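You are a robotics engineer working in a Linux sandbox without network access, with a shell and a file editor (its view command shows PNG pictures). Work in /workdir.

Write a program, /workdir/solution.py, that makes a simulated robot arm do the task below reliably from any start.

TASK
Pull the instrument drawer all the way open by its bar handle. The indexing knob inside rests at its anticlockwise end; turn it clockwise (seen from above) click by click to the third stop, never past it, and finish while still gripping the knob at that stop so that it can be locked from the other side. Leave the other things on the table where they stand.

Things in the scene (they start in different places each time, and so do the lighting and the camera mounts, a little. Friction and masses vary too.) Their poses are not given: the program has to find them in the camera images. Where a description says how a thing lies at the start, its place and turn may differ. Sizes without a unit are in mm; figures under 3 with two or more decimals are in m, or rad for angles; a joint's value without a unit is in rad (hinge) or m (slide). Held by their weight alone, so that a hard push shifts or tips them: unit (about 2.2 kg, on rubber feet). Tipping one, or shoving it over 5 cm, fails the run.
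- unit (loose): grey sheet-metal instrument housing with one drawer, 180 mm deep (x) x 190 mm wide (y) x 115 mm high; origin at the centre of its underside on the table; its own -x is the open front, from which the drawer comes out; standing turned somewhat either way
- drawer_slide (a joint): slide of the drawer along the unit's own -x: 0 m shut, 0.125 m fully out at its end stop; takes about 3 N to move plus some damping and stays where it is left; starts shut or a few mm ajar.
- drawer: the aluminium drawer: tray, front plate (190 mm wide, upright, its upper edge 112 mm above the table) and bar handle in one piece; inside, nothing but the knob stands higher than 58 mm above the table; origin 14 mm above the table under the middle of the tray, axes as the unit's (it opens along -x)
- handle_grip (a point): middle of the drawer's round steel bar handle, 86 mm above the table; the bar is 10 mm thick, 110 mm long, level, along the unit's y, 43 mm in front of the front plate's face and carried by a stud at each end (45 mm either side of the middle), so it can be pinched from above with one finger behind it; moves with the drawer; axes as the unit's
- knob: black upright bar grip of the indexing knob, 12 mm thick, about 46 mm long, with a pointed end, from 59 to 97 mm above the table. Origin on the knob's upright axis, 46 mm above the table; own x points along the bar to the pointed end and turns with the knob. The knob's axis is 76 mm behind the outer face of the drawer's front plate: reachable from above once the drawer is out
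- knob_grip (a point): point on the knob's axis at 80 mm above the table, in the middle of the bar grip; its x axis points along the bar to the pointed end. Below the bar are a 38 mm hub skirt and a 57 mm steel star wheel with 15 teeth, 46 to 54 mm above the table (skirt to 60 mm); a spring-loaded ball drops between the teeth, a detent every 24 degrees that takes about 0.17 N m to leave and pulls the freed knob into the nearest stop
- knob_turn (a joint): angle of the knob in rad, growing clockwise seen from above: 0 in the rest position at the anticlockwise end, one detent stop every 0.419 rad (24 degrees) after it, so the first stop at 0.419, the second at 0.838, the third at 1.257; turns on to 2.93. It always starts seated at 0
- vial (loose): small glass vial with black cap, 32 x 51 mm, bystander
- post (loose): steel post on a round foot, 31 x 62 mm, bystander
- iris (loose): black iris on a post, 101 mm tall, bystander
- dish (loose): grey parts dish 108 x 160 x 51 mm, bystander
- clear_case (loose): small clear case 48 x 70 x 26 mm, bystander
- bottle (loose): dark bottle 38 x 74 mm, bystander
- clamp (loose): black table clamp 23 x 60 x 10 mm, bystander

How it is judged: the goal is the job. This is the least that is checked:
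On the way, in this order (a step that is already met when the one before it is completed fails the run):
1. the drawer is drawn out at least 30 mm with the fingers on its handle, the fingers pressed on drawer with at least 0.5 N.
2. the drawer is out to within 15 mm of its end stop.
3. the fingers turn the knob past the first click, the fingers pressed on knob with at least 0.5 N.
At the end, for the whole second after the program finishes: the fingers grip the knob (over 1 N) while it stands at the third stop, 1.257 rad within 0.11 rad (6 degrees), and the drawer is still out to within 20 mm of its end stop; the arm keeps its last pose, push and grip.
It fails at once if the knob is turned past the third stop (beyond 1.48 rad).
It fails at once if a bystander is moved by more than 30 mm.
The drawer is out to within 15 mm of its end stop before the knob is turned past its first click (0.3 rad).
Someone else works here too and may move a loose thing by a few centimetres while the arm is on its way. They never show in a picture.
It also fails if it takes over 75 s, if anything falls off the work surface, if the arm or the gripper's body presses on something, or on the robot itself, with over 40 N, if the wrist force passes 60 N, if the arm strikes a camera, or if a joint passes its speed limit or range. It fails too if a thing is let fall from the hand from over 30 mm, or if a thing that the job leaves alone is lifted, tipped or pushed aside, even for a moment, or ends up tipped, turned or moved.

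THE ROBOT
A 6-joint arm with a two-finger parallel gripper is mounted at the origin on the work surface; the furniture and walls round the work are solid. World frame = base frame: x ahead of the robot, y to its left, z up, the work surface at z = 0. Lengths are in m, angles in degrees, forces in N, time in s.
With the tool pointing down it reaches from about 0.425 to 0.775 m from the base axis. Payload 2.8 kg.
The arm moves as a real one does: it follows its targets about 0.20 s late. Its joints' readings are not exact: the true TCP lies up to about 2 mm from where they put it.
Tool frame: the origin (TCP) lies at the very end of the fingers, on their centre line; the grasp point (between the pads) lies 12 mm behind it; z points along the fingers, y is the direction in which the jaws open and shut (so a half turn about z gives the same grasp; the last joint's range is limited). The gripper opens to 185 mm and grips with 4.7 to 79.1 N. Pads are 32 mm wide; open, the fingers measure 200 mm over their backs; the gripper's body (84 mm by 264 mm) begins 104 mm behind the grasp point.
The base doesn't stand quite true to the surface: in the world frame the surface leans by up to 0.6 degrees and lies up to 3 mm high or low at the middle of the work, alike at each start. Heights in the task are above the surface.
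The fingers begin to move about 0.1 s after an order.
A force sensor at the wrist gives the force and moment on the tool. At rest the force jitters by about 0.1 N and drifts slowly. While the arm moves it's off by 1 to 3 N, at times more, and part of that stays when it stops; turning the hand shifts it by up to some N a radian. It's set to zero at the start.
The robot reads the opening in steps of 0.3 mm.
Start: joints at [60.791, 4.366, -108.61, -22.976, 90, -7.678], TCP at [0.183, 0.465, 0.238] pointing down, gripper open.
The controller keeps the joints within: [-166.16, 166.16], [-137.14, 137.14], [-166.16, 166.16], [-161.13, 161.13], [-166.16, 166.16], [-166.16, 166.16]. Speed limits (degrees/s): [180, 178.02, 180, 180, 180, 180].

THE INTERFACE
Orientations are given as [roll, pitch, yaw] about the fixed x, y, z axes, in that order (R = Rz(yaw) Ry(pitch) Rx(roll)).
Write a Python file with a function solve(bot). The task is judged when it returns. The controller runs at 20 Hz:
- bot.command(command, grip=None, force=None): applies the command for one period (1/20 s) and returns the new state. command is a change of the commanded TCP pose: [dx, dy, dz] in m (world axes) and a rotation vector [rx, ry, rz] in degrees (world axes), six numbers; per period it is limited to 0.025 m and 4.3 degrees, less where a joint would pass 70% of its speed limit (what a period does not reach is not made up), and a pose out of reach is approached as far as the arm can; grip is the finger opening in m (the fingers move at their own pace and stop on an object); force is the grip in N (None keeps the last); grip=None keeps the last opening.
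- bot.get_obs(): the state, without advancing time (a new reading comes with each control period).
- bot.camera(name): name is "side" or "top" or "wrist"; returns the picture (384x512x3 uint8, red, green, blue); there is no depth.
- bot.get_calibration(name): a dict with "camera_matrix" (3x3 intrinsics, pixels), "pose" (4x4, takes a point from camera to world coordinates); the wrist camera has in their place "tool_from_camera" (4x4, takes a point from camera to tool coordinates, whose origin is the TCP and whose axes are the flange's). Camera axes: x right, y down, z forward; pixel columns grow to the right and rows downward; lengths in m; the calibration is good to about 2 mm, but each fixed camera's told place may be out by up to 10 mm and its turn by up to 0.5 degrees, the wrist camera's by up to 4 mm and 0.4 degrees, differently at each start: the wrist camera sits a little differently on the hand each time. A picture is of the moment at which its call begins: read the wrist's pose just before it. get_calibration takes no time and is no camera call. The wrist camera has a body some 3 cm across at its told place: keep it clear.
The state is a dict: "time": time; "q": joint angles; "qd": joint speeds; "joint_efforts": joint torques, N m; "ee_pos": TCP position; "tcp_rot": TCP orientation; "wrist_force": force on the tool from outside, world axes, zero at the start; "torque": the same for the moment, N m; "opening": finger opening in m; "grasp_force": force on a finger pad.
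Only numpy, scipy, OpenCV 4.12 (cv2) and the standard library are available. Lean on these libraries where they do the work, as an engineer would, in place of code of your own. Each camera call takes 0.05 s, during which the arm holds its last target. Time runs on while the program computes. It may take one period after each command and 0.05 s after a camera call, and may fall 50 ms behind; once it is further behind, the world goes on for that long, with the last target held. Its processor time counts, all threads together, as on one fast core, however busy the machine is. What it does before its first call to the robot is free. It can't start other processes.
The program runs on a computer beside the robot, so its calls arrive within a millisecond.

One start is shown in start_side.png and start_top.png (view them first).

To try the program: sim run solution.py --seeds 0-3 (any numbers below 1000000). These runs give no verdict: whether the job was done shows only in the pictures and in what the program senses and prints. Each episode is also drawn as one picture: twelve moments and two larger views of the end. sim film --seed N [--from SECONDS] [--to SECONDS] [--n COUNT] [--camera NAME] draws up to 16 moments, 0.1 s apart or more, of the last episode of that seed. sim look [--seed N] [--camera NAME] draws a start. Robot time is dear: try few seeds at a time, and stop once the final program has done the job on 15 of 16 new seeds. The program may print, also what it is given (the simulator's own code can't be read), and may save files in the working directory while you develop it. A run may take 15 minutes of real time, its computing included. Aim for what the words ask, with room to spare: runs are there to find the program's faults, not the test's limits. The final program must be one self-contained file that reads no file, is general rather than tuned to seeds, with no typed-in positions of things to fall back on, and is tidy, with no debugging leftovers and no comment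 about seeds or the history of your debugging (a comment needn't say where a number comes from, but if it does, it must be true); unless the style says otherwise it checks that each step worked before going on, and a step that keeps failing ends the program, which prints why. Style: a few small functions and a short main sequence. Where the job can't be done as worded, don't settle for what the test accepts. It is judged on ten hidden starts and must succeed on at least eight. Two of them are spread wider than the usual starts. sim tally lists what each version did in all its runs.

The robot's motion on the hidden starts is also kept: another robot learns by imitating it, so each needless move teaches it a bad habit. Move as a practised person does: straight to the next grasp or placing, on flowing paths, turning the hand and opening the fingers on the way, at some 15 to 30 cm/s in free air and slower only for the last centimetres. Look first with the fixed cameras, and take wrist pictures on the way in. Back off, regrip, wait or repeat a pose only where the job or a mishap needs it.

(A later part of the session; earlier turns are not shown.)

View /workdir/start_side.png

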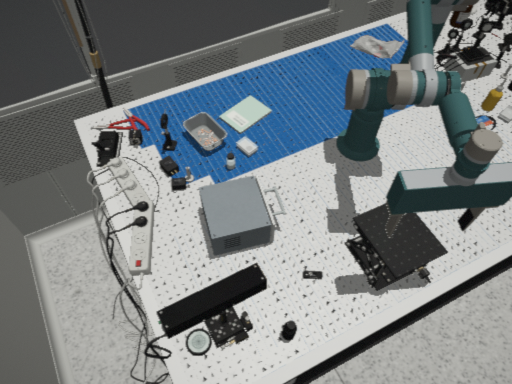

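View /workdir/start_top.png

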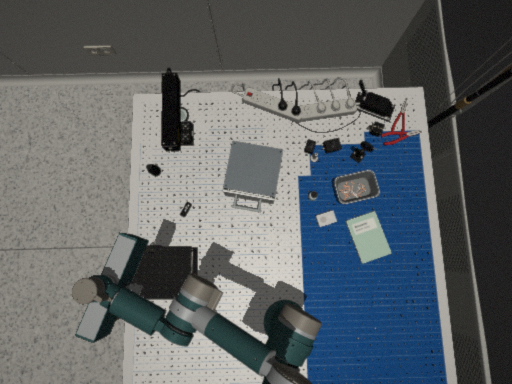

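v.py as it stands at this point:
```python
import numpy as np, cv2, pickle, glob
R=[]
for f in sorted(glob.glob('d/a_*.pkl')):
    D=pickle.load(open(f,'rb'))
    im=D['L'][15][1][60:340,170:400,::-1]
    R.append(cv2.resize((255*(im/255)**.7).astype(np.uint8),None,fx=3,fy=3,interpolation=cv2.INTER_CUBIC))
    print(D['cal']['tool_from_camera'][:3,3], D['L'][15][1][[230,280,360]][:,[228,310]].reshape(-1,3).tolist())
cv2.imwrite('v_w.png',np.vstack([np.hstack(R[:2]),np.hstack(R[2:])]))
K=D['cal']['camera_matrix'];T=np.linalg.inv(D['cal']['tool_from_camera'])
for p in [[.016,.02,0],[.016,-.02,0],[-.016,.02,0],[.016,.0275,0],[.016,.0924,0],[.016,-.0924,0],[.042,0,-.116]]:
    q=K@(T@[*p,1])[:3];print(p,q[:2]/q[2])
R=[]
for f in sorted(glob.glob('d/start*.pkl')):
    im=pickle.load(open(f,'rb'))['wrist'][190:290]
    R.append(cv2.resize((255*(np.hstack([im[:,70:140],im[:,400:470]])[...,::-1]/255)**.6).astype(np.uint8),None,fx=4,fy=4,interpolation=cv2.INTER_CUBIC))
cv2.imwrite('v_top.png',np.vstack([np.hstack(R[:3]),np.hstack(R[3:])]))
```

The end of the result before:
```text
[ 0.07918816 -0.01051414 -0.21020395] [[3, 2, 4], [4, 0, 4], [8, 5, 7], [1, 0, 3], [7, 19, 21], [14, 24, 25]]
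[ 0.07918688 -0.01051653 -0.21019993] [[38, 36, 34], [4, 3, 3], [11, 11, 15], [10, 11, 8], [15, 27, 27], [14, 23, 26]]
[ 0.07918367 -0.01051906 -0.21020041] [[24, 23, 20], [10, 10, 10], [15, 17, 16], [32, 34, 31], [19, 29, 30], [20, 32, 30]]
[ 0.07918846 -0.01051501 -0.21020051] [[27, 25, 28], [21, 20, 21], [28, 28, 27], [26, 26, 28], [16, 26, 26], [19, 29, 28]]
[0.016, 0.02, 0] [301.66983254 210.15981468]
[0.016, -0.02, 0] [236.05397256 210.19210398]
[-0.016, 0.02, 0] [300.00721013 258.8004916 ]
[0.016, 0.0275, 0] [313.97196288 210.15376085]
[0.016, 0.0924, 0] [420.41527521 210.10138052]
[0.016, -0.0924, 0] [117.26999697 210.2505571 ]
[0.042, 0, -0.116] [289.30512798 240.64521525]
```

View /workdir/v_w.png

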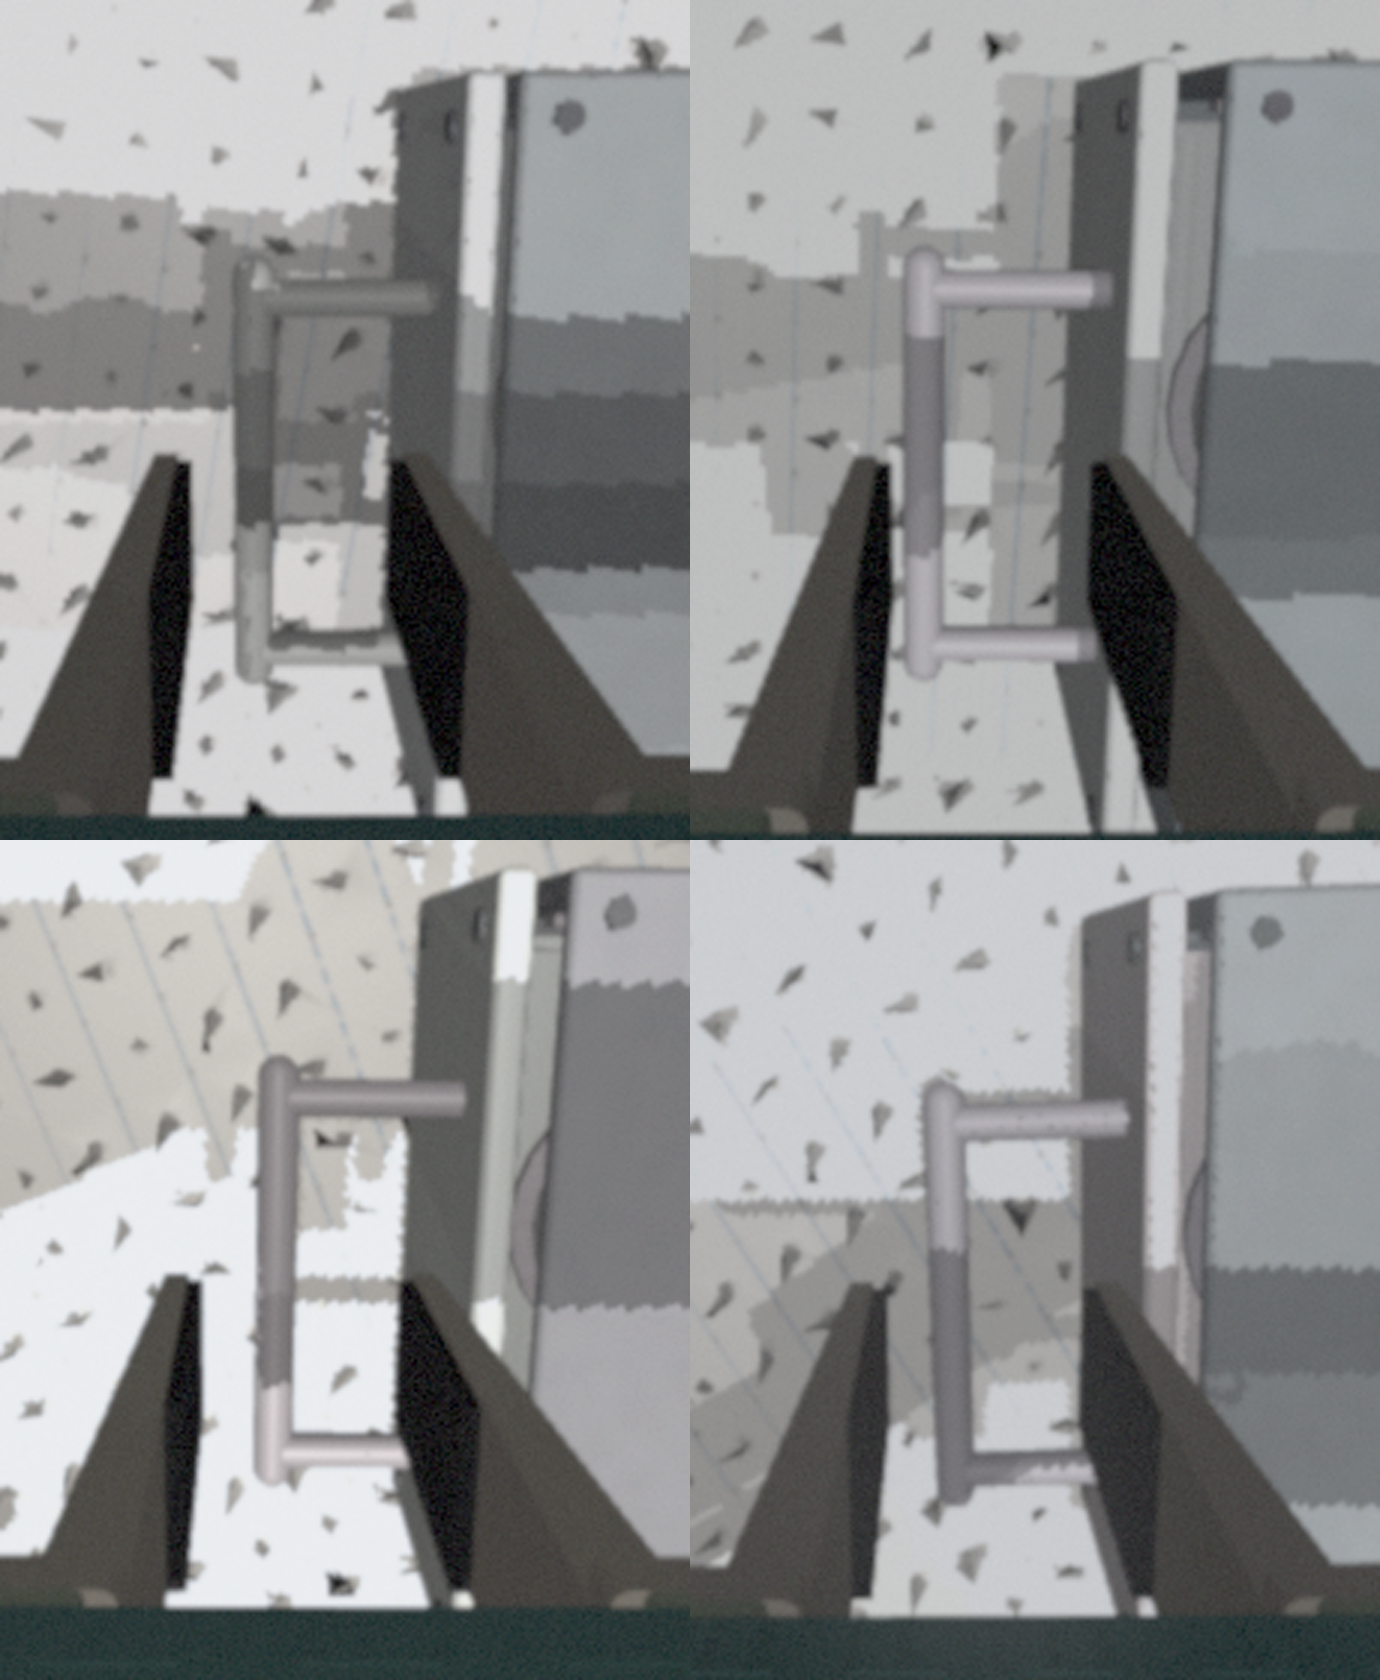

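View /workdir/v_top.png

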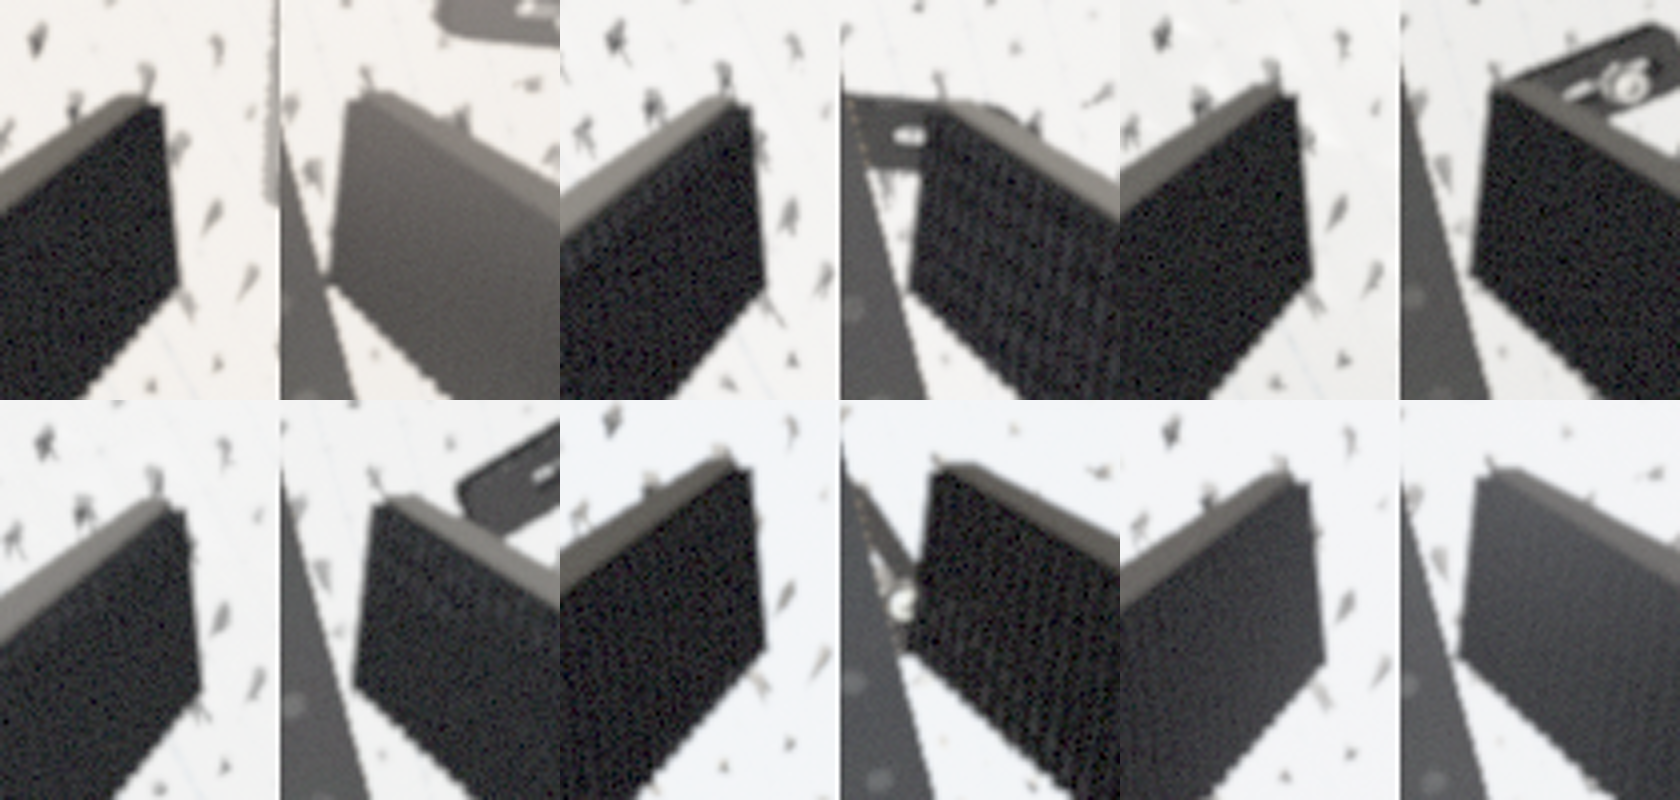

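```bash
cd /workdir; cat > vis.py <<'E'
import numpy as np, cv2
from scipy.spatial.transform import Rotation
def turn(yaw):
    return Rotation.from_euler('z',yaw,degrees=True).as_matrix()
def edges(*lines):
    rows=[]
    for a,b,across,sign,n in lines:
        for p in np.linspace(a,b,n): rows.append([*p/1000,*across,sign])
    return np.array(rows)
def tool_pose(o):
    T=np.eye(4);T[:3,:3]=Rotation.from_euler('xyz',o['tcp_rot'],degrees=True).as_matrix();T[:3,3]=o['ee_pos'];return T
class View:
    def __init__(s,img,K,pose,hidden=None):
        s.img=img;s.P=K@np.linalg.inv(pose)[:3];s.tone=np.log(img.mean(2,dtype=np.float32)+12);s.hidden=hidden
    def px(s,p):
        q=p@s.P[:,:3].T+s.P[:,3];return q[...,:2]/q[...,2:]
    def score(s,model,places,yaws,blur):
        tone=cv2.GaussianBlur(s.tone,(0,0),blur)
        if s.hidden is not None: tone[s.hidden]=np.nan
        out=[]
        base=(places@s.P[:,:3].T+s.P[:,3]).astype(np.float32)
        for yaw in yaws:
            R=turn(yaw);p=model[:,:3]@R.T;mid=p+places.mean(0)
            n=s.px(mid+model[:,3:6]@R.T*1e-3)-s.px(mid);n=(n*(blur+.3)/np.linalg.norm(n,axis=1,keepdims=True)).astype(np.float32)
            q=(p@s.P[:,:3].T).astype(np.float32);w=base[:,2:]+q[:,2]
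            u=(base[:,:1]+q[:,0])/w;v=(base[:,1:2]+q[:,1])/w
            a,b=(cv2.remap(tone,u+k*n[:,0],v+k*n[:,1],cv2.INTER_LINEAR,borderValue=np.nan) for k in (1,-1))
            d=cv2.patchNaNs(a-b,0);d=d/(np.abs(d)+.2)
            out.append(np.where(model[:,6]==0,np.abs(d),d*model[:,6].astype(np.float32)).mean(1))
        return np.array(out)
def grid(c,reach,step):
    ax=[c_+np.arange(-round(r/step),round(r/step)+1)*step for c_,r in zip(c,reach)]
    return np.stack(np.meshgrid(*ax),-1).reshape(-1,3)
def fit(views,model,pose,stages):
    for reach,step,swing,dyaw,blur in stages:
        places=grid(pose[:3],reach,step);yaws=pose[3]+np.arange(-swing,swing+dyaw/2,dyaw)
        S=sum(v.score(model,places,yaws,blur) for v in views)/len(views)
        i,j=np.unravel_index(S.argmax(),S.shape);pose=np.r_[places[j],yaws[i]]
    return pose,S.max()
X,Y,Z=np.eye(3)
def pads(o,w=14.7):
    h=o*500
    return edges(*[l for s in (1,-1) for l in [((-13,s*h,0),(13,s*h,0),-s*Y,1,14),((-w,s*h,-2),(-w,s*h,-30),-X,1,14),((w,s*h,-2),(w,s*h,-30),X,1,6)]])
DRAWER=edges(((43,-90,112),(43,92,112),X,1,22),((51,-90,112),(51,92,112),X,-1,10),((43,-90,14),(43,90,14),X,-1,10),
  ((43,95,20),(43,95,108),Y,1,6),((70,95,115),(200,95,115),Y,0,12),
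  *[((x,-50,86),(x,50,86),X,0,10) for x in (-5,5)],*[((9,y,86),(39,y,86),Y,0,5) for y in (-49,-41,41,49)])
def hand_mask(K,M,o):
    m=np.zeros((384,512),np.uint8);P=K@np.linalg.inv(M)[:3];m[305:]=1
    for s in (1,-1):
        c=np.array([[x,s*(o/2+y),z,1] for x in(-.019,.019) for y,z in [(-.002,.002),(.009,.002),(-.002,-.1),(.022,-.1)]])@P.T
        cv2.fillConvexPoly(m,cv2.convexHull((c[:,:2]/c[:,2:]).astype(np.int32)),1)
    return m>0
def draw(v,model,pose,f=2):
    im=cv2.resize((255*(v.img[...,::-1]/255)**.7).astype(np.uint8),None,fx=f,fy=f,interpolation=cv2.INTER_CUBIC)
    for p in v.px(model[:,:3]@turn(pose[3]).T+pose[:3]): cv2.circle(im,tuple(((p+.5)*f-.5).round().astype(int).tolist()),1,(0,0,255),-1)
    return im
E
cat > t.py <<'E'
from vis import *
import pickle,glob,time
np.set_printoptions(precision=4,suppress=True)
I=[]
for f in sorted(glob.glob('d/start*.pkl')):
    D=pickle.load(open(f,'rb'));c=D['cal_wrist'];v=View(D['wrist'],c['camera_matrix'],c['tool_from_camera']);m=pads(D['obs']['opening'])
    p,s=fit([v],m,np.zeros(4),[((.007,.007,.006),.001,0,1,1.2),((.001,.001,.0015),.00025,.9,.15,.7)]);print(p,s)
    i=draw(v,m,p,4)[760:1240];I.append(np.hstack([i[:,240:560],i[:,1600:1920]]))
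cv2.imwrite('v_top.png',np.vstack([np.hstack(I[:3]),np.hstack(I[3:])]))
I=[]
for f in sorted(glob.glob('d/a_*.pkl')):
    D=pickle.load(open(f,'rb'));K=D['cal']['camera_matrix'];M=D['cal']['tool_from_camera'];y=np.degrees(D['yaw'])
    g=np.r_[(D['p']+turn(y)@[-.141,0,0])[:2],0,y];print(f,g)
    for i in range(5,16):
        o,im=D['L'][i];t=time.process_time();v=View(im,K,tool_pose(o)@M,hand_mask(K,M,o['opening']))
        p,s=fit([v],DRAWER,g+[.02,-.02,0,4],[((.051,.051,0),.003,12,3,1.8),((.004,.004,0),.001,3,1,1.),((.001,.001,0),.00033,.75,.25,.7)])
        print(i,o['ee_pos'],p,round(s,3),round(time.process_time()-t,3))
        if i in(7,14):I.append(draw(v,DRAWER,p)[100:700,400:])
cv2.imwrite('v_w.png',np.vstack([np.hstack(I[::2]),np.hstack(I[1::2])]))
E
python3 t.py
```

View /workdir/v_w.png

View /workdir/v_top.png

```text
[ 0.     -0.0035 -0.0033 -0.15  ] 0.75028616
[-0.001   0.     -0.0023  0.15  ] 0.7794998
[ 0.0018 -0.0008 -0.005   0.    ] 0.81409
[-0.0005  0.     -0.0037 -0.3   ] 0.7995366
[ 0.0047  0.0003 -0.001   0.15  ] 0.80286455
[ 0.0025 -0.0005  0.0003 -0.15  ] 0.73233503
d/a_597_141.pkl [0.4586 0.1193 0.     9.    ]
5 [0.3357 0.2795 0.2298] [ 0.4526  0.154   0.     10.25  ] 0.179 0.078
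6 [0.3748 0.2288 0.2277] [0.4586 0.1154 0.     9.25  ] 0.186 0.072
7 [0.4097 0.1837 0.2238] [0.4499 0.151  0.     1.25  ] 0.196 0.086
8 [0.4382 0.1483 0.222 ] [0.4569 0.1153 0.     9.    ] 0.387 0.079
9 [0.4573 0.1267 0.2212] [0.4569 0.116  0.     9.    ] 0.421 0.089
10 [0.4653 0.1213 0.2206] [0.4572 0.115  0.     9.5   ] 0.472 0.083
11 [0.4652 0.1209 0.1995] [0.4569 0.115  0.     9.25  ] 0.465 0.085
12 [0.4652 0.1209 0.1678] [0.4569 0.115  0.     9.25  ] 0.427 0.09
13 [0.4645 0.1208 0.1402] [0.4566 0.1147 0.     9.5   ] 0.385 0.09
14 [0.464  0.1207 0.1316] [0.4563 0.1157 0.     9.    ] 0.369 0.089
15 [0.464  0.1205 0.1311] [0.4563 0.1163 0.     8.75  ] 0.372 0.088
d/a_615_191.pkl [0.4742 0.1837 0.     3.    ]
5 [0.344  0.3138 0.2315] [0.4682 0.181  0.     2.25  ] 0.297 0.087
6 [0.3842 0.2716 0.2261] [0.4682 0.1803 0.     2.75  ] 0.298 0.088
7 [0.4225 0.2353 0.224 ] [0.4675 0.191  0.     3.    ] 0.283 0.085
8 [0.4528 0.2065 0.2221] [0.4665 0.1837 0.     2.    ] 0.371 0.08
9 [0.473  0.1892 0.2212] [0.4666 0.1813 0.     3.    ] 0.416 0.088
10 [0.4809 0.1852 0.2205] [0.4665 0.1813 0.     3.    ] 0.485 0.087
11 [0.4807 0.1849 0.1994] [0.4662 0.1827 0.     2.5   ] 0.436 0.095
12 [0.4807 0.1848 0.1677] [0.4669 0.182  0.     2.75  ] 0.409 0.093
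13 [0.48   0.1846 0.14  ] [0.4666 0.182  0.     2.75  ] 0.383 0.099
14 [0.4796 0.1845 0.1315] [0.4666 0.182  0.     2.75  ] 0.375 0.097
15 [0.4796 0.1843 0.1311] [0.4666 0.1817 0.     2.75  ] 0.375 0.091
d/a_635_50.pkl [  0.5039   0.1012   0.     -21.    ]
5 [0.3596 0.2676 0.2308] [  0.5119   0.1125   0.     -18.25  ] 0.273 0.094
6 [0.4042 0.2138 0.2258] [  0.5072   0.1058   0.     -21.75  ] 0.444 0.091
7 [0.4461 0.1664 0.2236] [  0.5085   0.1072   0.     -21.5   ] 0.382 0.079
8 [0.481  0.1294 0.2223] [  0.5082   0.1062   0.     -21.5   ] 0.414 0.071
9 [0.5031 0.1066 0.2214] [  0.5079   0.1058   0.     -21.5   ] 0.471 0.072
10 [0.5097 0.1005 0.22  ] [  0.5075   0.1058   0.     -21.5   ] 0.477 0.061
11 [0.5099 0.1001 0.1993] [  0.5079   0.1058   0.     -21.5   ] 0.463 0.08
12 [0.5099 0.1001 0.1676] [  0.5069   0.1042   0.     -21.5   ] 0.407 0.076
13 [0.5092 0.1    0.14  ] [  0.5072   0.1045   0.     -21.5   ] 0.393 0.061
14 [0.5089 0.1    0.1315] [  0.5079   0.1058   0.     -21.5   ] 0.393 0.075
15 [0.5089 0.0997 0.1311] [  0.5079   0.1058   0.     -21.5   ] 0.397 0.071
d/a_659_52.pkl [  0.537   0.123   0.    -30.   ]
5 [0.375  0.2779 0.2284] [  0.5317   0.127    0.     -28.25  ] 0.263 0.078
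6 [0.4267 0.2281 0.226 ] [  0.5347   0.125    0.     -28.25  ] 0.508 0.071
7 [0.4732 0.1835 0.2239] [  0.5354   0.1256   0.     -28.    ] 0.441 0.064
8 [0.5123 0.1489 0.2232] [  0.5347   0.123    0.     -27.75  ] 0.397 0.064
9 [0.5351 0.1273 0.2212] [  0.5354   0.1243   0.     -28.5   ] 0.426 0.064
10 [0.5414 0.1215 0.2192] [  0.535    0.1236   0.     -28.25  ] 0.465 0.067
11 [0.5424 0.1212 0.1991] [  0.535    0.1236   0.     -28.25  ] 0.453 0.06
12 [0.5424 0.1211 0.1673] [  0.5354   0.124    0.     -28.5   ] 0.394 0.061
13 [0.5418 0.1211 0.1398] [  0.5344   0.123    0.     -28.    ] 0.385 0.072
14 [0.5417 0.1211 0.1315] [  0.5347   0.1226   0.     -28.    ] 0.389 0.072
15 [0.5418 0.1208 0.131 ] [  0.5347   0.1226   0.     -28.    ] 0.387 0.081
```

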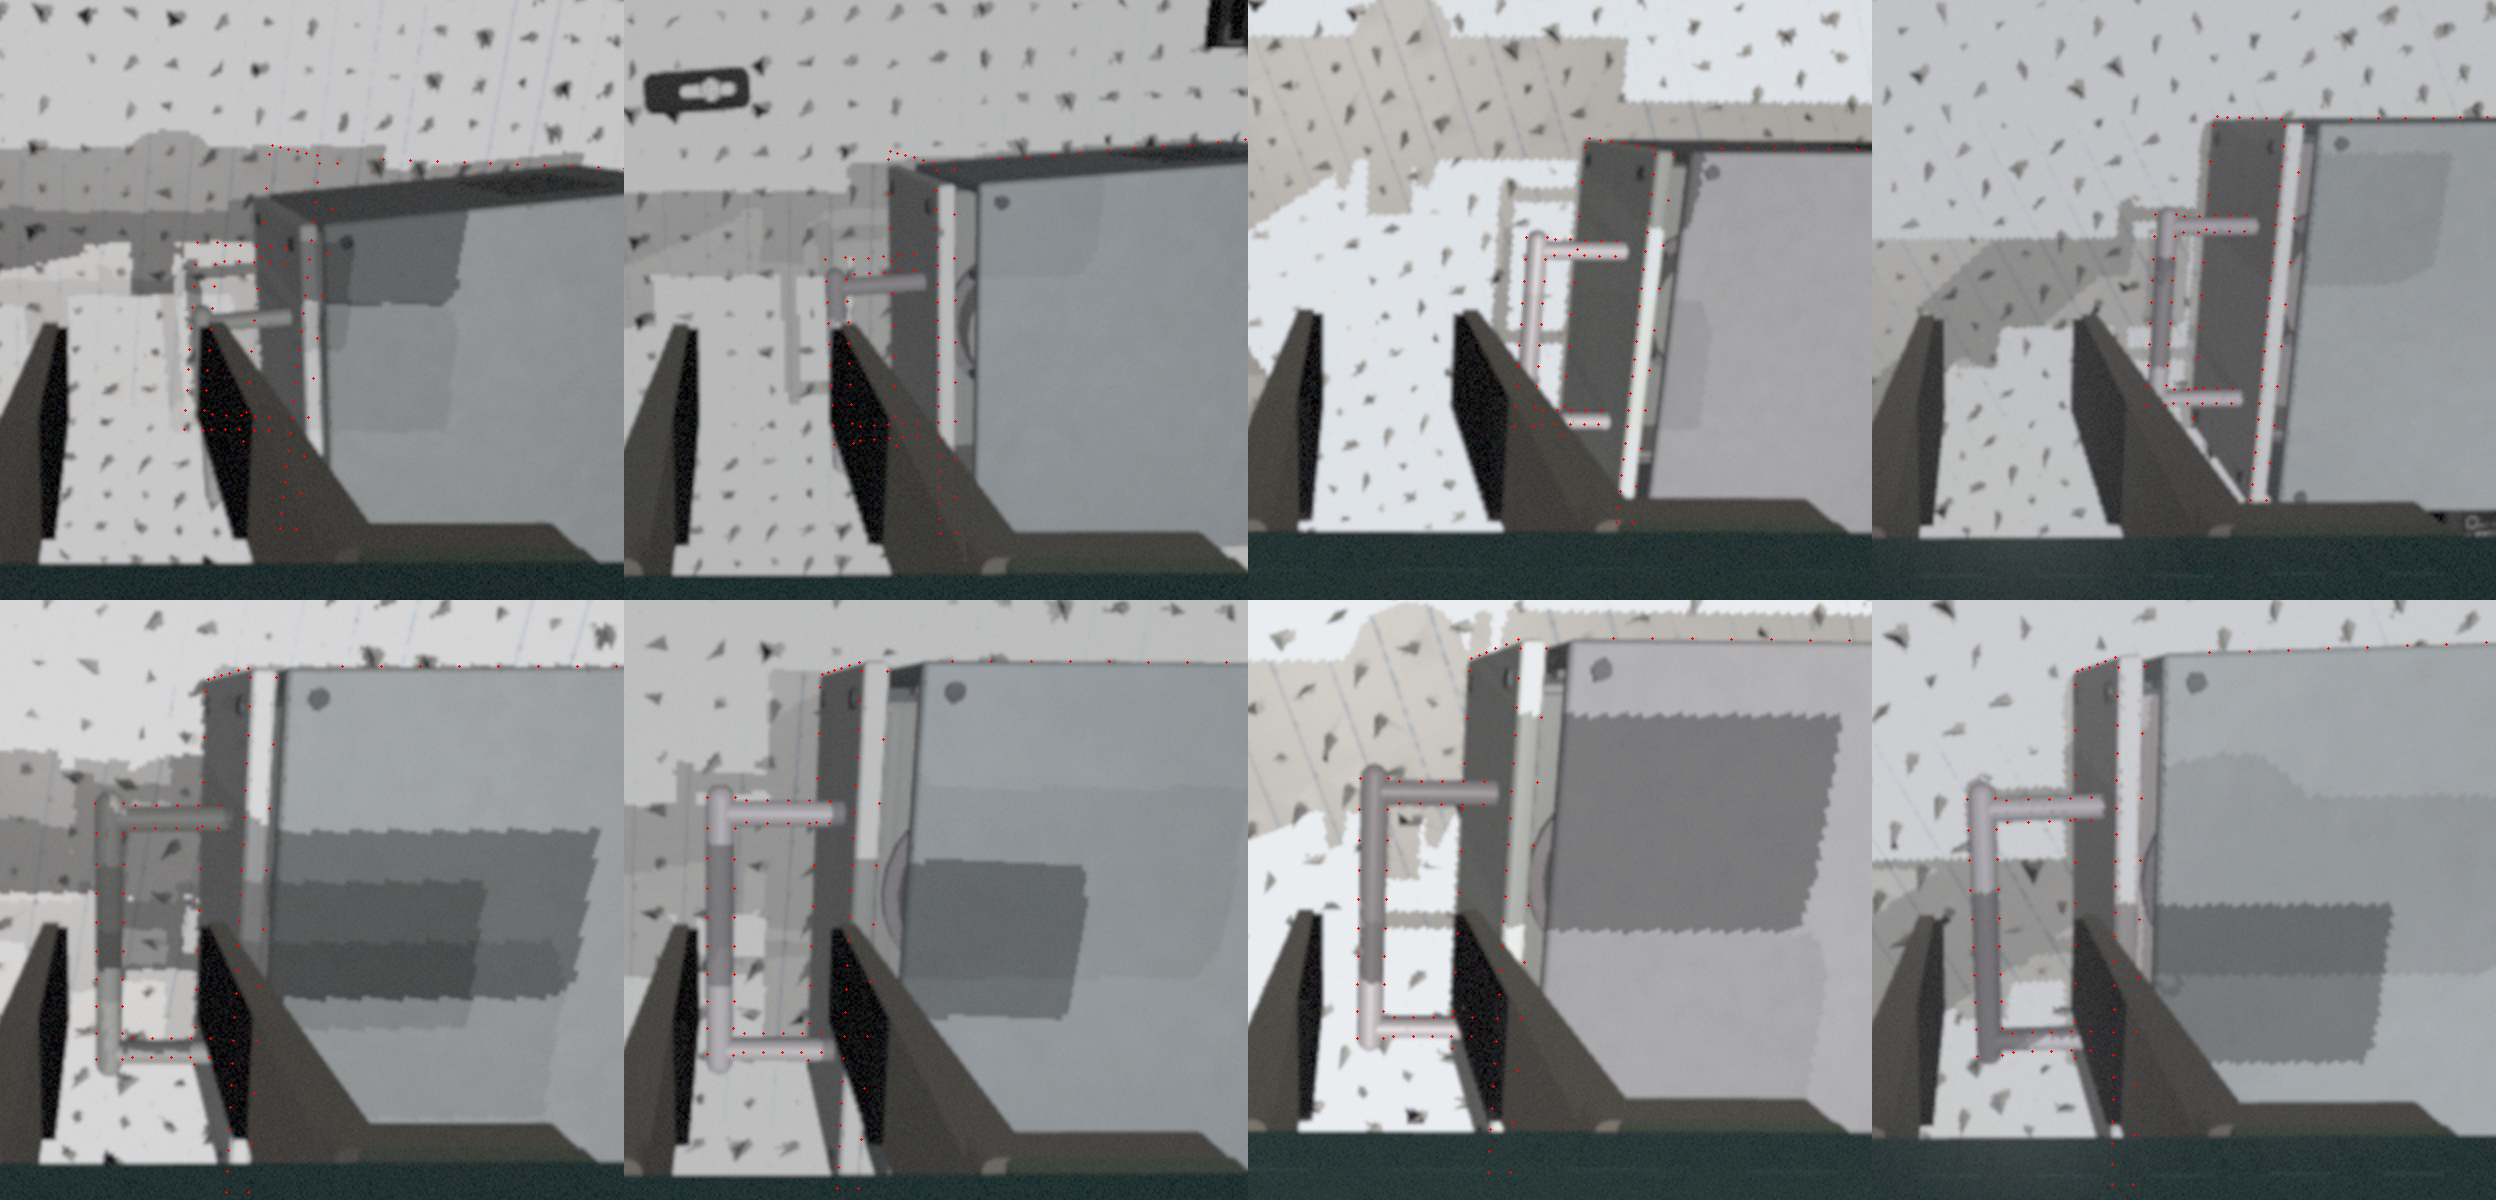

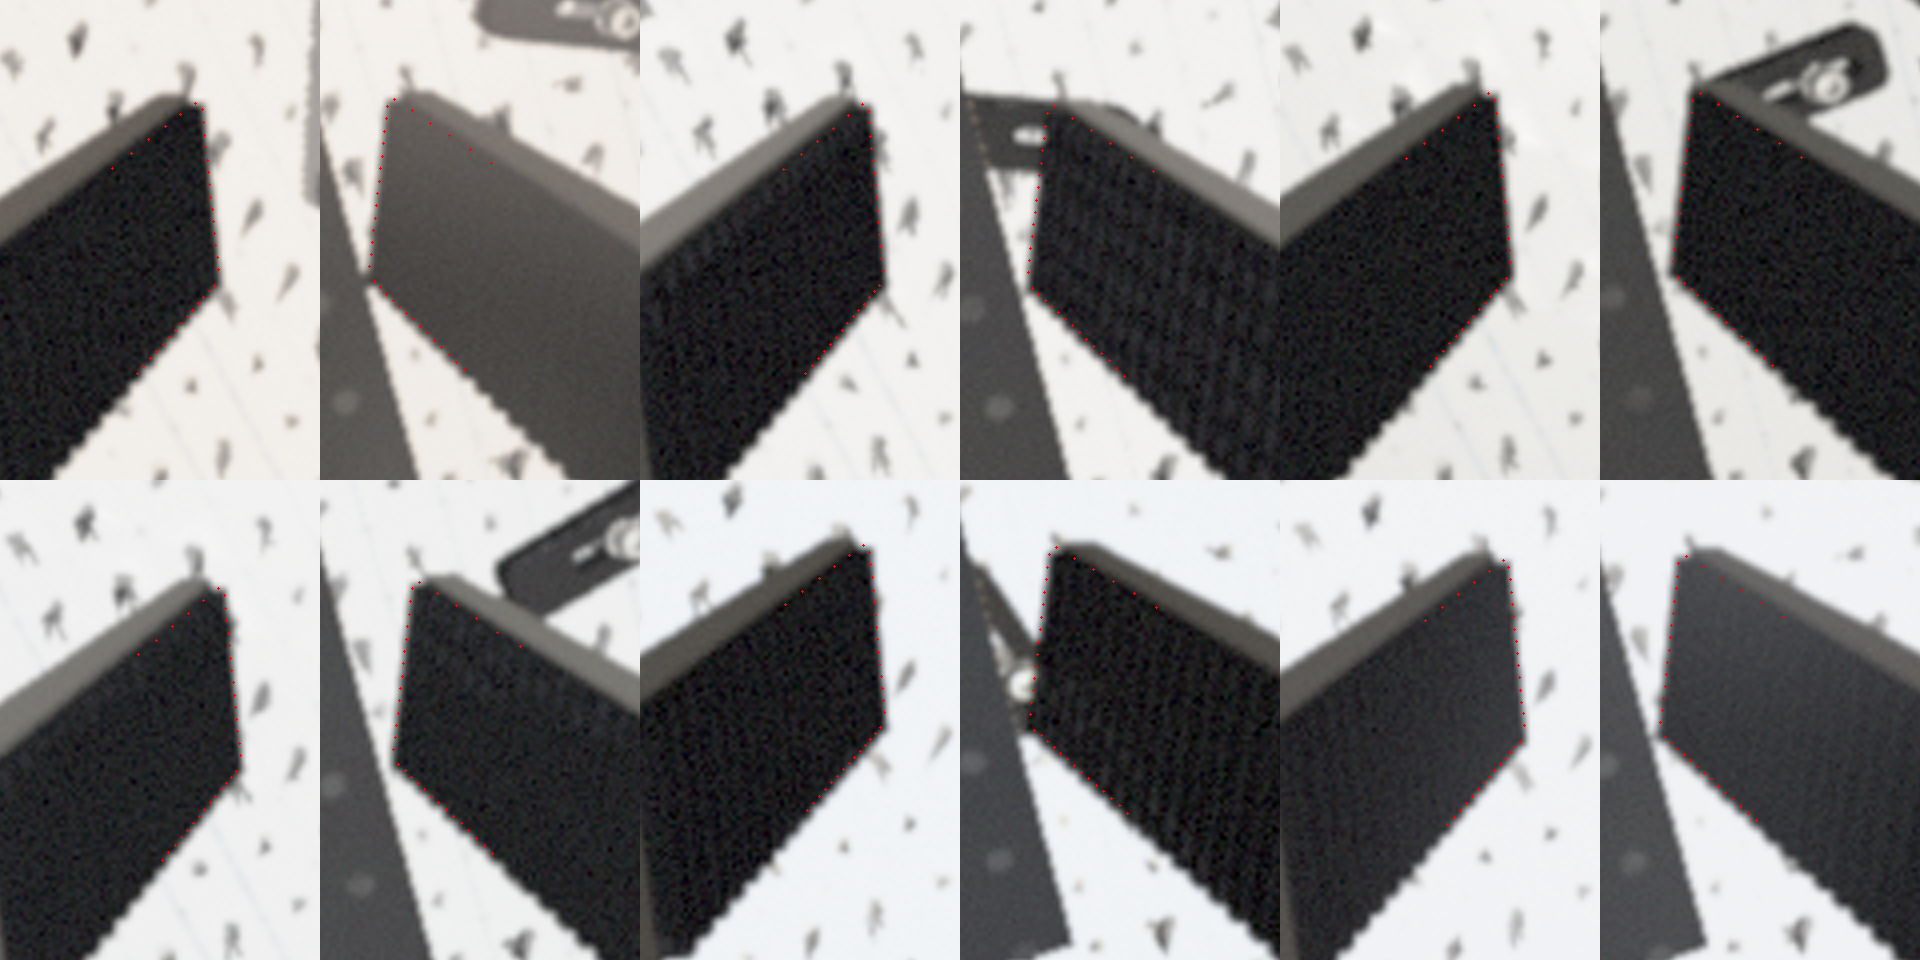

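```bash
cd /workdir; cat > solution.py <<'E'
"""Pull the instrument drawer open, then turn the knob inside it to its third stop.

Poses are arrays [x, y, z, yaw] in m and degrees; the hand always points down.
"""
import cv2
import numpy as np
from scipy.spatial.transform import Rotation

X, Y, Z = np.eye(3)
PERIOD = 0.05
OPENING = 0.034          # clears the bar or the knob, and fits between bar and front plate
LID_HEIGHT = 0.115
LID_TO_HANDLE = 0.143
HANDLE_TO_KNOB = 0.119
TRAVEL = 0.125
CLICK = 24.0


class Failure(Exception):
    """A step did not work."""


def turn(yaw):
    return Rotation.from_euler("z", yaw, degrees=True).as_matrix()


def shifted(pose, x=0.0, y=0.0, z=0.0, yaw=0.0):
    """The pose moved along its own axes."""
    return pose + np.r_[turn(pose[3]) @ [x, y, z], yaw]


# ---------------------------------------------------------------- seeing

def edges(*lines):
    """Edge model from (start mm, end mm, direction across, sign of the brightness step, samples)."""
    return np.array([[*point / 1000, *across, sign]
                     for start, end, across, sign, count in lines
                     for point in np.linspace(start, end, count)])


# Origin on the table under the middle of the handle.
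DRAWER = edges(((43, -90, 112), (43, 92, 112), X, 1, 22), ((51, -90, 112), (51, 92, 112), X, -1, 10),
               ((43, -90, 14), (43, 90, 14), X, -1, 10), ((43, 95, 20), (43, 95, 108), Y, 1, 6),
               ((70, 95, 115), (200, 95, 115), Y, 0, 12),
               *[((x, -50, 86), (x, 50, 86), X, 0, 10) for x in (-5, 5)],
               *[((9, y, 86), (39, y, 86), Y, 0, 5) for y in (-49, -41, 41, 49)])


class View:
    """A picture with its projection; hidden marks the pixels to ignore."""

    def __init__(self, image, matrix, pose, hidden=None):
        self.image, self.hidden = image, hidden
        self.projection = matrix @ np.linalg.inv(pose)[:3]
        grey = cv2.cvtColor(image, cv2.COLOR_RGB2GRAY).astype(np.float32)
        self.tone = grey / (cv2.blur(grey, (31, 31)) + 10)

    def pixels(self, points):
        q = points @ self.projection[:, :3].T + self.projection[:, 3]
        return q[:, :2] / q[:, 2:]

    def plan(self, pose, count, step):
        """The picture redrawn on the level plane through pose, count cells to each side."""
        corner = shifted(pose, -count * step, -count * step)[:3]
        plane = np.vstack([np.column_stack([turn(pose[3])[:, :2] * step, corner]), Z])
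        return cv2.warpPerspective(self.image, self.projection @ plane, (2 * count + 1,) * 2,
                                   flags=cv2.INTER_LINEAR | cv2.WARP_INVERSE_MAP)

    def match(self, model, places, yaws, blur):
        """How well the model's edges show (up to 1), for each yaw and place."""
        tone = cv2.GaussianBlur(self.tone, (0, 0), blur)
        if self.hidden is not None:
            tone[self.hidden] = np.nan
        base = np.float32(places @ self.projection[:, :3].T + self.projection[:, 3])
        sign, scores = np.float32(model[:, 6]), []
        for yaw in yaws:
            points, across = model[:, :3] @ turn(yaw).T, model[:, 3:6] @ turn(yaw).T
            middle = points + places.mean(0)
            side = self.pixels(middle + across / 1000) - self.pixels(middle)
            side = np.float32(side * (blur + 0.3) / np.linalg.norm(side, axis=1, keepdims=True))
            q = np.float32(points @ self.projection[:, :3].T)
            depth = base[:, 2:] + q[:, 2]
            u, v = (base[:, :1] + q[:, 0]) / depth, (base[:, 1:2] + q[:, 1]) / depth
            ahead, behind = (cv2.remap(tone, u + k * side[:, 0], v + k * side[:, 1], cv2.INTER_LINEAR,
                                       borderValue=np.nan) for k in (1, -1))
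            rise = cv2.patchNaNs(ahead - behind, 0)
            scores.append((np.where(sign == 0, np.abs(rise), rise * sign) / (np.abs(rise) + 0.2)).mean(1))
        return np.array(scores)

    def fit(self, model, pose, *stages):
        """Coarse-to-fine search; a stage is (xyz reach mm, step mm, yaw reach, yaw step, blur px)."""
        for reach, step, swing, yaw_step, blur in stages:
            offsets = np.meshgrid(*[np.arange(-r, r + step / 2, step) for r in reach])
            places = pose[:3] + np.stack(offsets, -1).reshape(-1, 3) / 1000
            yaws = pose[3] + np.arange(-swing, swing + yaw_step / 2, yaw_step)
            scores = self.match(model, places, yaws, blur)
            i, j = np.unravel_index(scores.argmax(), scores.shape)
            pose = np.r_[places[j], yaws[i]]
        return pose, scores.max()


def lid_scores(plan):
    """Where a plain 180 x 190 mm rectangle with sharp sides lies in a plan of 5 mm cells."""
    gx, gy = (np.minimum(np.abs(cv2.Sobel(plan, cv2.CV_32F, dx, 1 - dx)).max(2) / 8, 10) for dx in (1, 0))
    ends, sides = cv2.blur(gx - gy / 2, (1, 37)), cv2.blur(gy - gx / 2, (35, 1))
    outline = sum(np.roll(ends, 18 * k, 1) + np.roll(sides, 19 * k, 0) for k in (1, -1)) / 4
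    return outline - 2 * cv2.blur(gx + gy, (31, 33))


def find_handle(bot):
    """Rough pose of the handle, from the unit's lid as the two fixed cameras see it."""
    views = []
    for name in ("top", "side"):
        calibration = bot.get_calibration(name)
        views.append(View(bot.camera(name), calibration["camera_matrix"], calibration["pose"]))
    count, step, found = 85, 0.005, []
    for yaw in range(-45, 46, 3):
        workspace = np.array([0.6, 0.0, LID_HEIGHT, yaw])
        scores = sum(lid_scores(view.plan(workspace, count, step)) for view in views)
        _, score, _, cell = cv2.minMaxLoc(scores)
        found.append((score, shifted(workspace, *(np.array(cell) - count) * step)))
    score, lid = max(found, key=lambda item: item[0])
    print('lid', score, lid) #DEV
    if score < 3:
        raise Failure("the unit is not to be seen in the fixed cameras")
    return shifted(lid, x=-LID_TO_HANDLE, z=-LID_HEIGHT)


class WristCamera:
    """The wrist camera, its told mount corrected by where it sees the finger pads."""

    def __init__(self, bot):
        self.bot = bot
        calibration = bot.get_calibration("wrist")
        self.matrix, self.mount = calibration["camera_matrix"], calibration["tool_from_camera"]
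        half = bot.get_obs()["opening"] * 500
        pads = edges(*[line for k in (1, -1) for line in (
            ((-13, k * half, 0), (13, k * half, 0), -k * Y, 1, 14),
            ((-15, k * half, -2), (-15, k * half, -30), -X, 1, 14),
            ((15, k * half, -2), (15, k * half, -30), X, 1, 6))])
        seen, score = View(bot.camera("wrist"), self.matrix, self.mount).fit(
            pads, np.zeros(4), ((7, 7, 7), 1, 0, 1, 1.2), ((1, 1, 1.5), 0.25, 0.9, 0.15, 0.7))
        print('pads', seen, score) #DEV
        if score > 0.4:
            self.mount = np.linalg.solve(transform(turn(seen[3]), seen[:3]), self.mount)

    def look(self):
        """A picture with the hand itself masked out."""
        state = self.bot.get_obs()
        image = self.bot.camera("wrist")
        hidden = np.zeros(image.shape[:2], np.uint8)
        hidden[305:] = 1
        for k in (1, -1):
            finger = np.array([[x, k * (state["opening"] / 2 + y), z, 1] for x in (-0.019, 0.019)
                               for y, z in ((-0.002, 0.002), (0.009, 0.002), (-0.002, -0.1), (0.022, -0.1))])
            q = finger @ (self.matrix @ np.linalg.inv(self.mount)[:3]).T
            cv2.fillConvexPoly(hidden, cv2.convexHull(np.int32(q[:, :2] / q[:, 2:])), 1)
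        tool = transform(Rotation.from_euler("xyz", state["tcp_rot"], degrees=True).as_matrix(), state["ee_pos"])
        return View(image, self.matrix, tool @ self.mount, hidden > 0)


def transform(rotation, position):
    return np.vstack([np.column_stack([rotation, position]), [0, 0, 0, 1]])


def see_drawer(view, guess):
    pose, score = view.fit(DRAWER, guess, ((51, 51, 0), 3, 12, 3, 1.8), ((4, 4, 0), 1, 3, 1, 1.0),
                           ((1, 1, 0), 1 / 3, 0.75, 0.25, 0.7))
    print('drawer', pose.round(4), round(score, 3)) #DEV
    return pose if score > 0.3 else None


# ---------------------------------------------------------------- moving

class Arm:
    """Steers the commanded pose towards a goal with bounded speed and acceleration."""

    def __init__(self, bot):
        self.bot, self.state = bot, bot.get_obs()
        self.target = np.r_[self.state["ee_pos"], self.state["tcp_rot"][2]]
        self.velocity = np.zeros(4)

    @property
    def pose(self):
        yaw = self.target[3] + (self.state["tcp_rot"][2] - self.target[3] + 180) % 360 - 180
        return np.r_[self.state["ee_pos"], yaw]

    def send(self, target, grip=None, force=None):
        change = target - self.target
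        self.state = self.bot.command([*change[:3], 0, 0, change[3]], grip, force)
        self.target = target.copy()

    def steer(self, goal, speed=0.24, grip=None):
        """One period towards goal, making up for a period spent on a picture."""
        dt = PERIOD * (2 if self.bot.get_obs()["time"] > self.state["time"] + PERIOD / 2 else 1)
        for part, top, rate in ((slice(0, 2), speed, 0.5), (slice(2, 3), speed, 0.5), (slice(3, 4), 42, 200)):
            error = goal[part] - self.target[part]
            distance = np.linalg.norm(error) + 1e-9
            wanted = error / distance * min(top, np.sqrt(1.2 * rate * distance), distance / 0.12)
            change = wanted - self.velocity[part]
            self.velocity[part] += change * min(1, rate * dt / (np.linalg.norm(change) + 1e-9))
        self.send(self.target + self.velocity * dt, grip)

    def at(self, goal):
        return np.linalg.norm((goal - self.target)[:3]) < 0.0005 and abs((goal - self.target)[3]) < 0.2


def reach(arm, camera, thing, see, grasp):
    """Flow down onto a thing, following it with the wrist camera on the way in."""
    ceiling, tick, sightings = arm.target[2], 0, 0
    while True:
        goal = grasp(thing)
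        away = np.linalg.norm((goal - arm.target)[:2])
        if away < 0.08 and arm.pose[2] > 0.12 and tick % 4 == 0:
            seen = see(camera.look(), thing)
            if seen is not None:
                thing, sightings = seen, sightings + 1
        funnel = goal[2] + 0.06 * min(1, max(0, away - 0.002) / 0.004) + 0.8 * max(0, away - 0.002) + 0.04 * min(1, away / .03) * (away > .004)
        arm.steer(np.r_[goal[:2], min(ceiling, funnel), goal[3]], grip=OPENING)
        tick += 1
        if arm.at(goal):
            return thing


def solve(bot):
    camera = WristCamera(bot)
    handle = find_handle(bot)
    arm = Arm(bot)
    handle = reach(arm, camera, handle, see_drawer, lambda h: shifted(h, z=0.074, yaw=90))
    for _ in range(16):
        arm.send(arm.target, 0.0, 15)
    out = -turn(handle[3])[:, 0]
    start = arm.target.copy()
    goal = start + np.r_[out * 0.105, 0]
    while not arm.at(goal):
        arm.steer(goal, .15)
    for _ in range(60):
        arm.send(arm.target + np.r_[out * 0.0006, 0])
        if -arm.state['wrist_force'] @ out > 9:
            break
    for _ in range(8):
        arm.send(arm.target)
    print('travel', (arm.pose - start)[:3] @ out)
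    camera.look()
    for _ in range(8):
        arm.send(arm.target, OPENING)
    for x, z, yaw in ((0, .06, 0), (.06, .06, 0), (.119, .06, 0), (.119, .06, -45), (.119, .06, -90)):
        if x == 0: base = arm.target.copy()
        goal = base + np.r_[-out * x + Z * z, yaw]
        while not arm.at(goal):
            arm.steer(goal)
        camera.look()
E
cat > wrap.py <<'E'

import pickle as _p
_solve=solve
class _Log:
    def __init__(s,b): s.b=b;s.log=[];s.pics=[]
    def command(s,c,grip=None,force=None):
        o=s.b.command(c,grip,force);s.log.append((np.array(c),grip,o));return o
    def camera(s,n):
        o=s.b.get_obs();i=s.b.camera(n);s.pics.append((n,o,i));return i
    def __getattr__(s,n): return getattr(s.b,n)
def solve(bot):
    np.set_printoptions(precision=4,suppress=True)
    b=_Log(bot)
    try: _solve(b)
    finally:
        cal={c:bot.get_calibration(c) for c in('top','side','wrist')}
        name='d/r_%04d.pkl'%(int(cal['top']['pose'][0,3]*1e7)%10000);print(name)
        _p.dump(dict(log=b.log,pics=b.pics,cal=cal),open(name,'wb'))
E
cat > dev.sh <<'E'
cat solution.py wrap.py > dev.py; sim run dev.py --seeds $1
E
sh dev.sh 7-9
```

```text
seed 7: ran (14.47 s, 0.07 s of it while the program computed)
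  peaks (forces smoothed over 0.04 s; joint_speed as a share of its limit): {'wrist_N': 12.99, 'joint_speed': 0.38}
  printed:
    pads [ 0.0013 -0.0015 -0.0035 -0.15  ] 0.72903895
    lid 11.423253059387207 [0.5979 0.1414 0.115  9.    ]
    drawer [ 0.4199  0.1684  0.     13.5   ] 0.152
    drawer [0.4563 0.1184 0.     7.5   ] 0.278
    drawer [0.4576 0.116  0.     8.75  ] 0.387
    drawer [0.4579 0.1144 0.     9.25  ] 0.38
    travel 0.12641496514844466
    d/r_0578.pkl
seed 8: ran (13.42 s, 0.12 s of it while the program computed)
  peaks (forces smoothed over 0.04 s; joint_speed as a share of its limit): {'wrist_N': 14.78, 'joint_speed': 0.36}; upsets: ['unit was moved 16 mm at 3.3 s']
  printed:
    pads [ 0.0005 -0.0015 -0.0033  0.3   ] 0.7278495
    lid 10.108206748962402 [0.6531 0.133  0.115  3.    ]
    drawer [0.509  0.1325 0.     2.75  ] 0.28
    drawer [0.5076 0.1321 0.     2.5   ] 0.386
    drawer [0.5076 0.1321 0.     2.75  ] 0.412
    drawer [0.5073 0.1321 0.     2.75  ] 0.385
    drawer [0.5076 0.1335 0.     2.75  ] 0.174
    travel 0.11180396028983061
    d/r_3047.pkl
seed 9: stopped at 3.47 s: the force at the wrist passed 60 N (3.47 s, 0.06 s of it while the program computed)
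  peaks (forces smoothed over 0.04 s; joint_speed as a share of its limit): {'wrist_N': 67.74, 'joint_speed': 0.39}; upsets: ['unit was moved 22 mm at 3.2 s']
  printed:
    pads [ 0.0015  0.0013 -0.0033  0.    ] 0.64273715
    lid 8.770783424377441 [ 0.6312  0.0935  0.115  12.    ]
    drawer [ 0.4514  0.0718  0.     13.5   ] 0.15
    drawer [ 0.4824  0.0675  0.     12.5   ] 0.236
    drawer [ 0.486   0.0535  0.     12.5   ] 0.339
    drawer [ 0.4847  0.0541  0.     12.5   ] 0.344
    drawer [ 0.4854  0.0528  0.     12.75  ] 0.34
seed 7 drawn, picture: /workdir/pics/film_13_7.png
seed 8 drawn, picture: /workdir/pics/film_13_8.png
seed 9 drawn, picture: /workdir/pics/film_13_9.png
3 run
```

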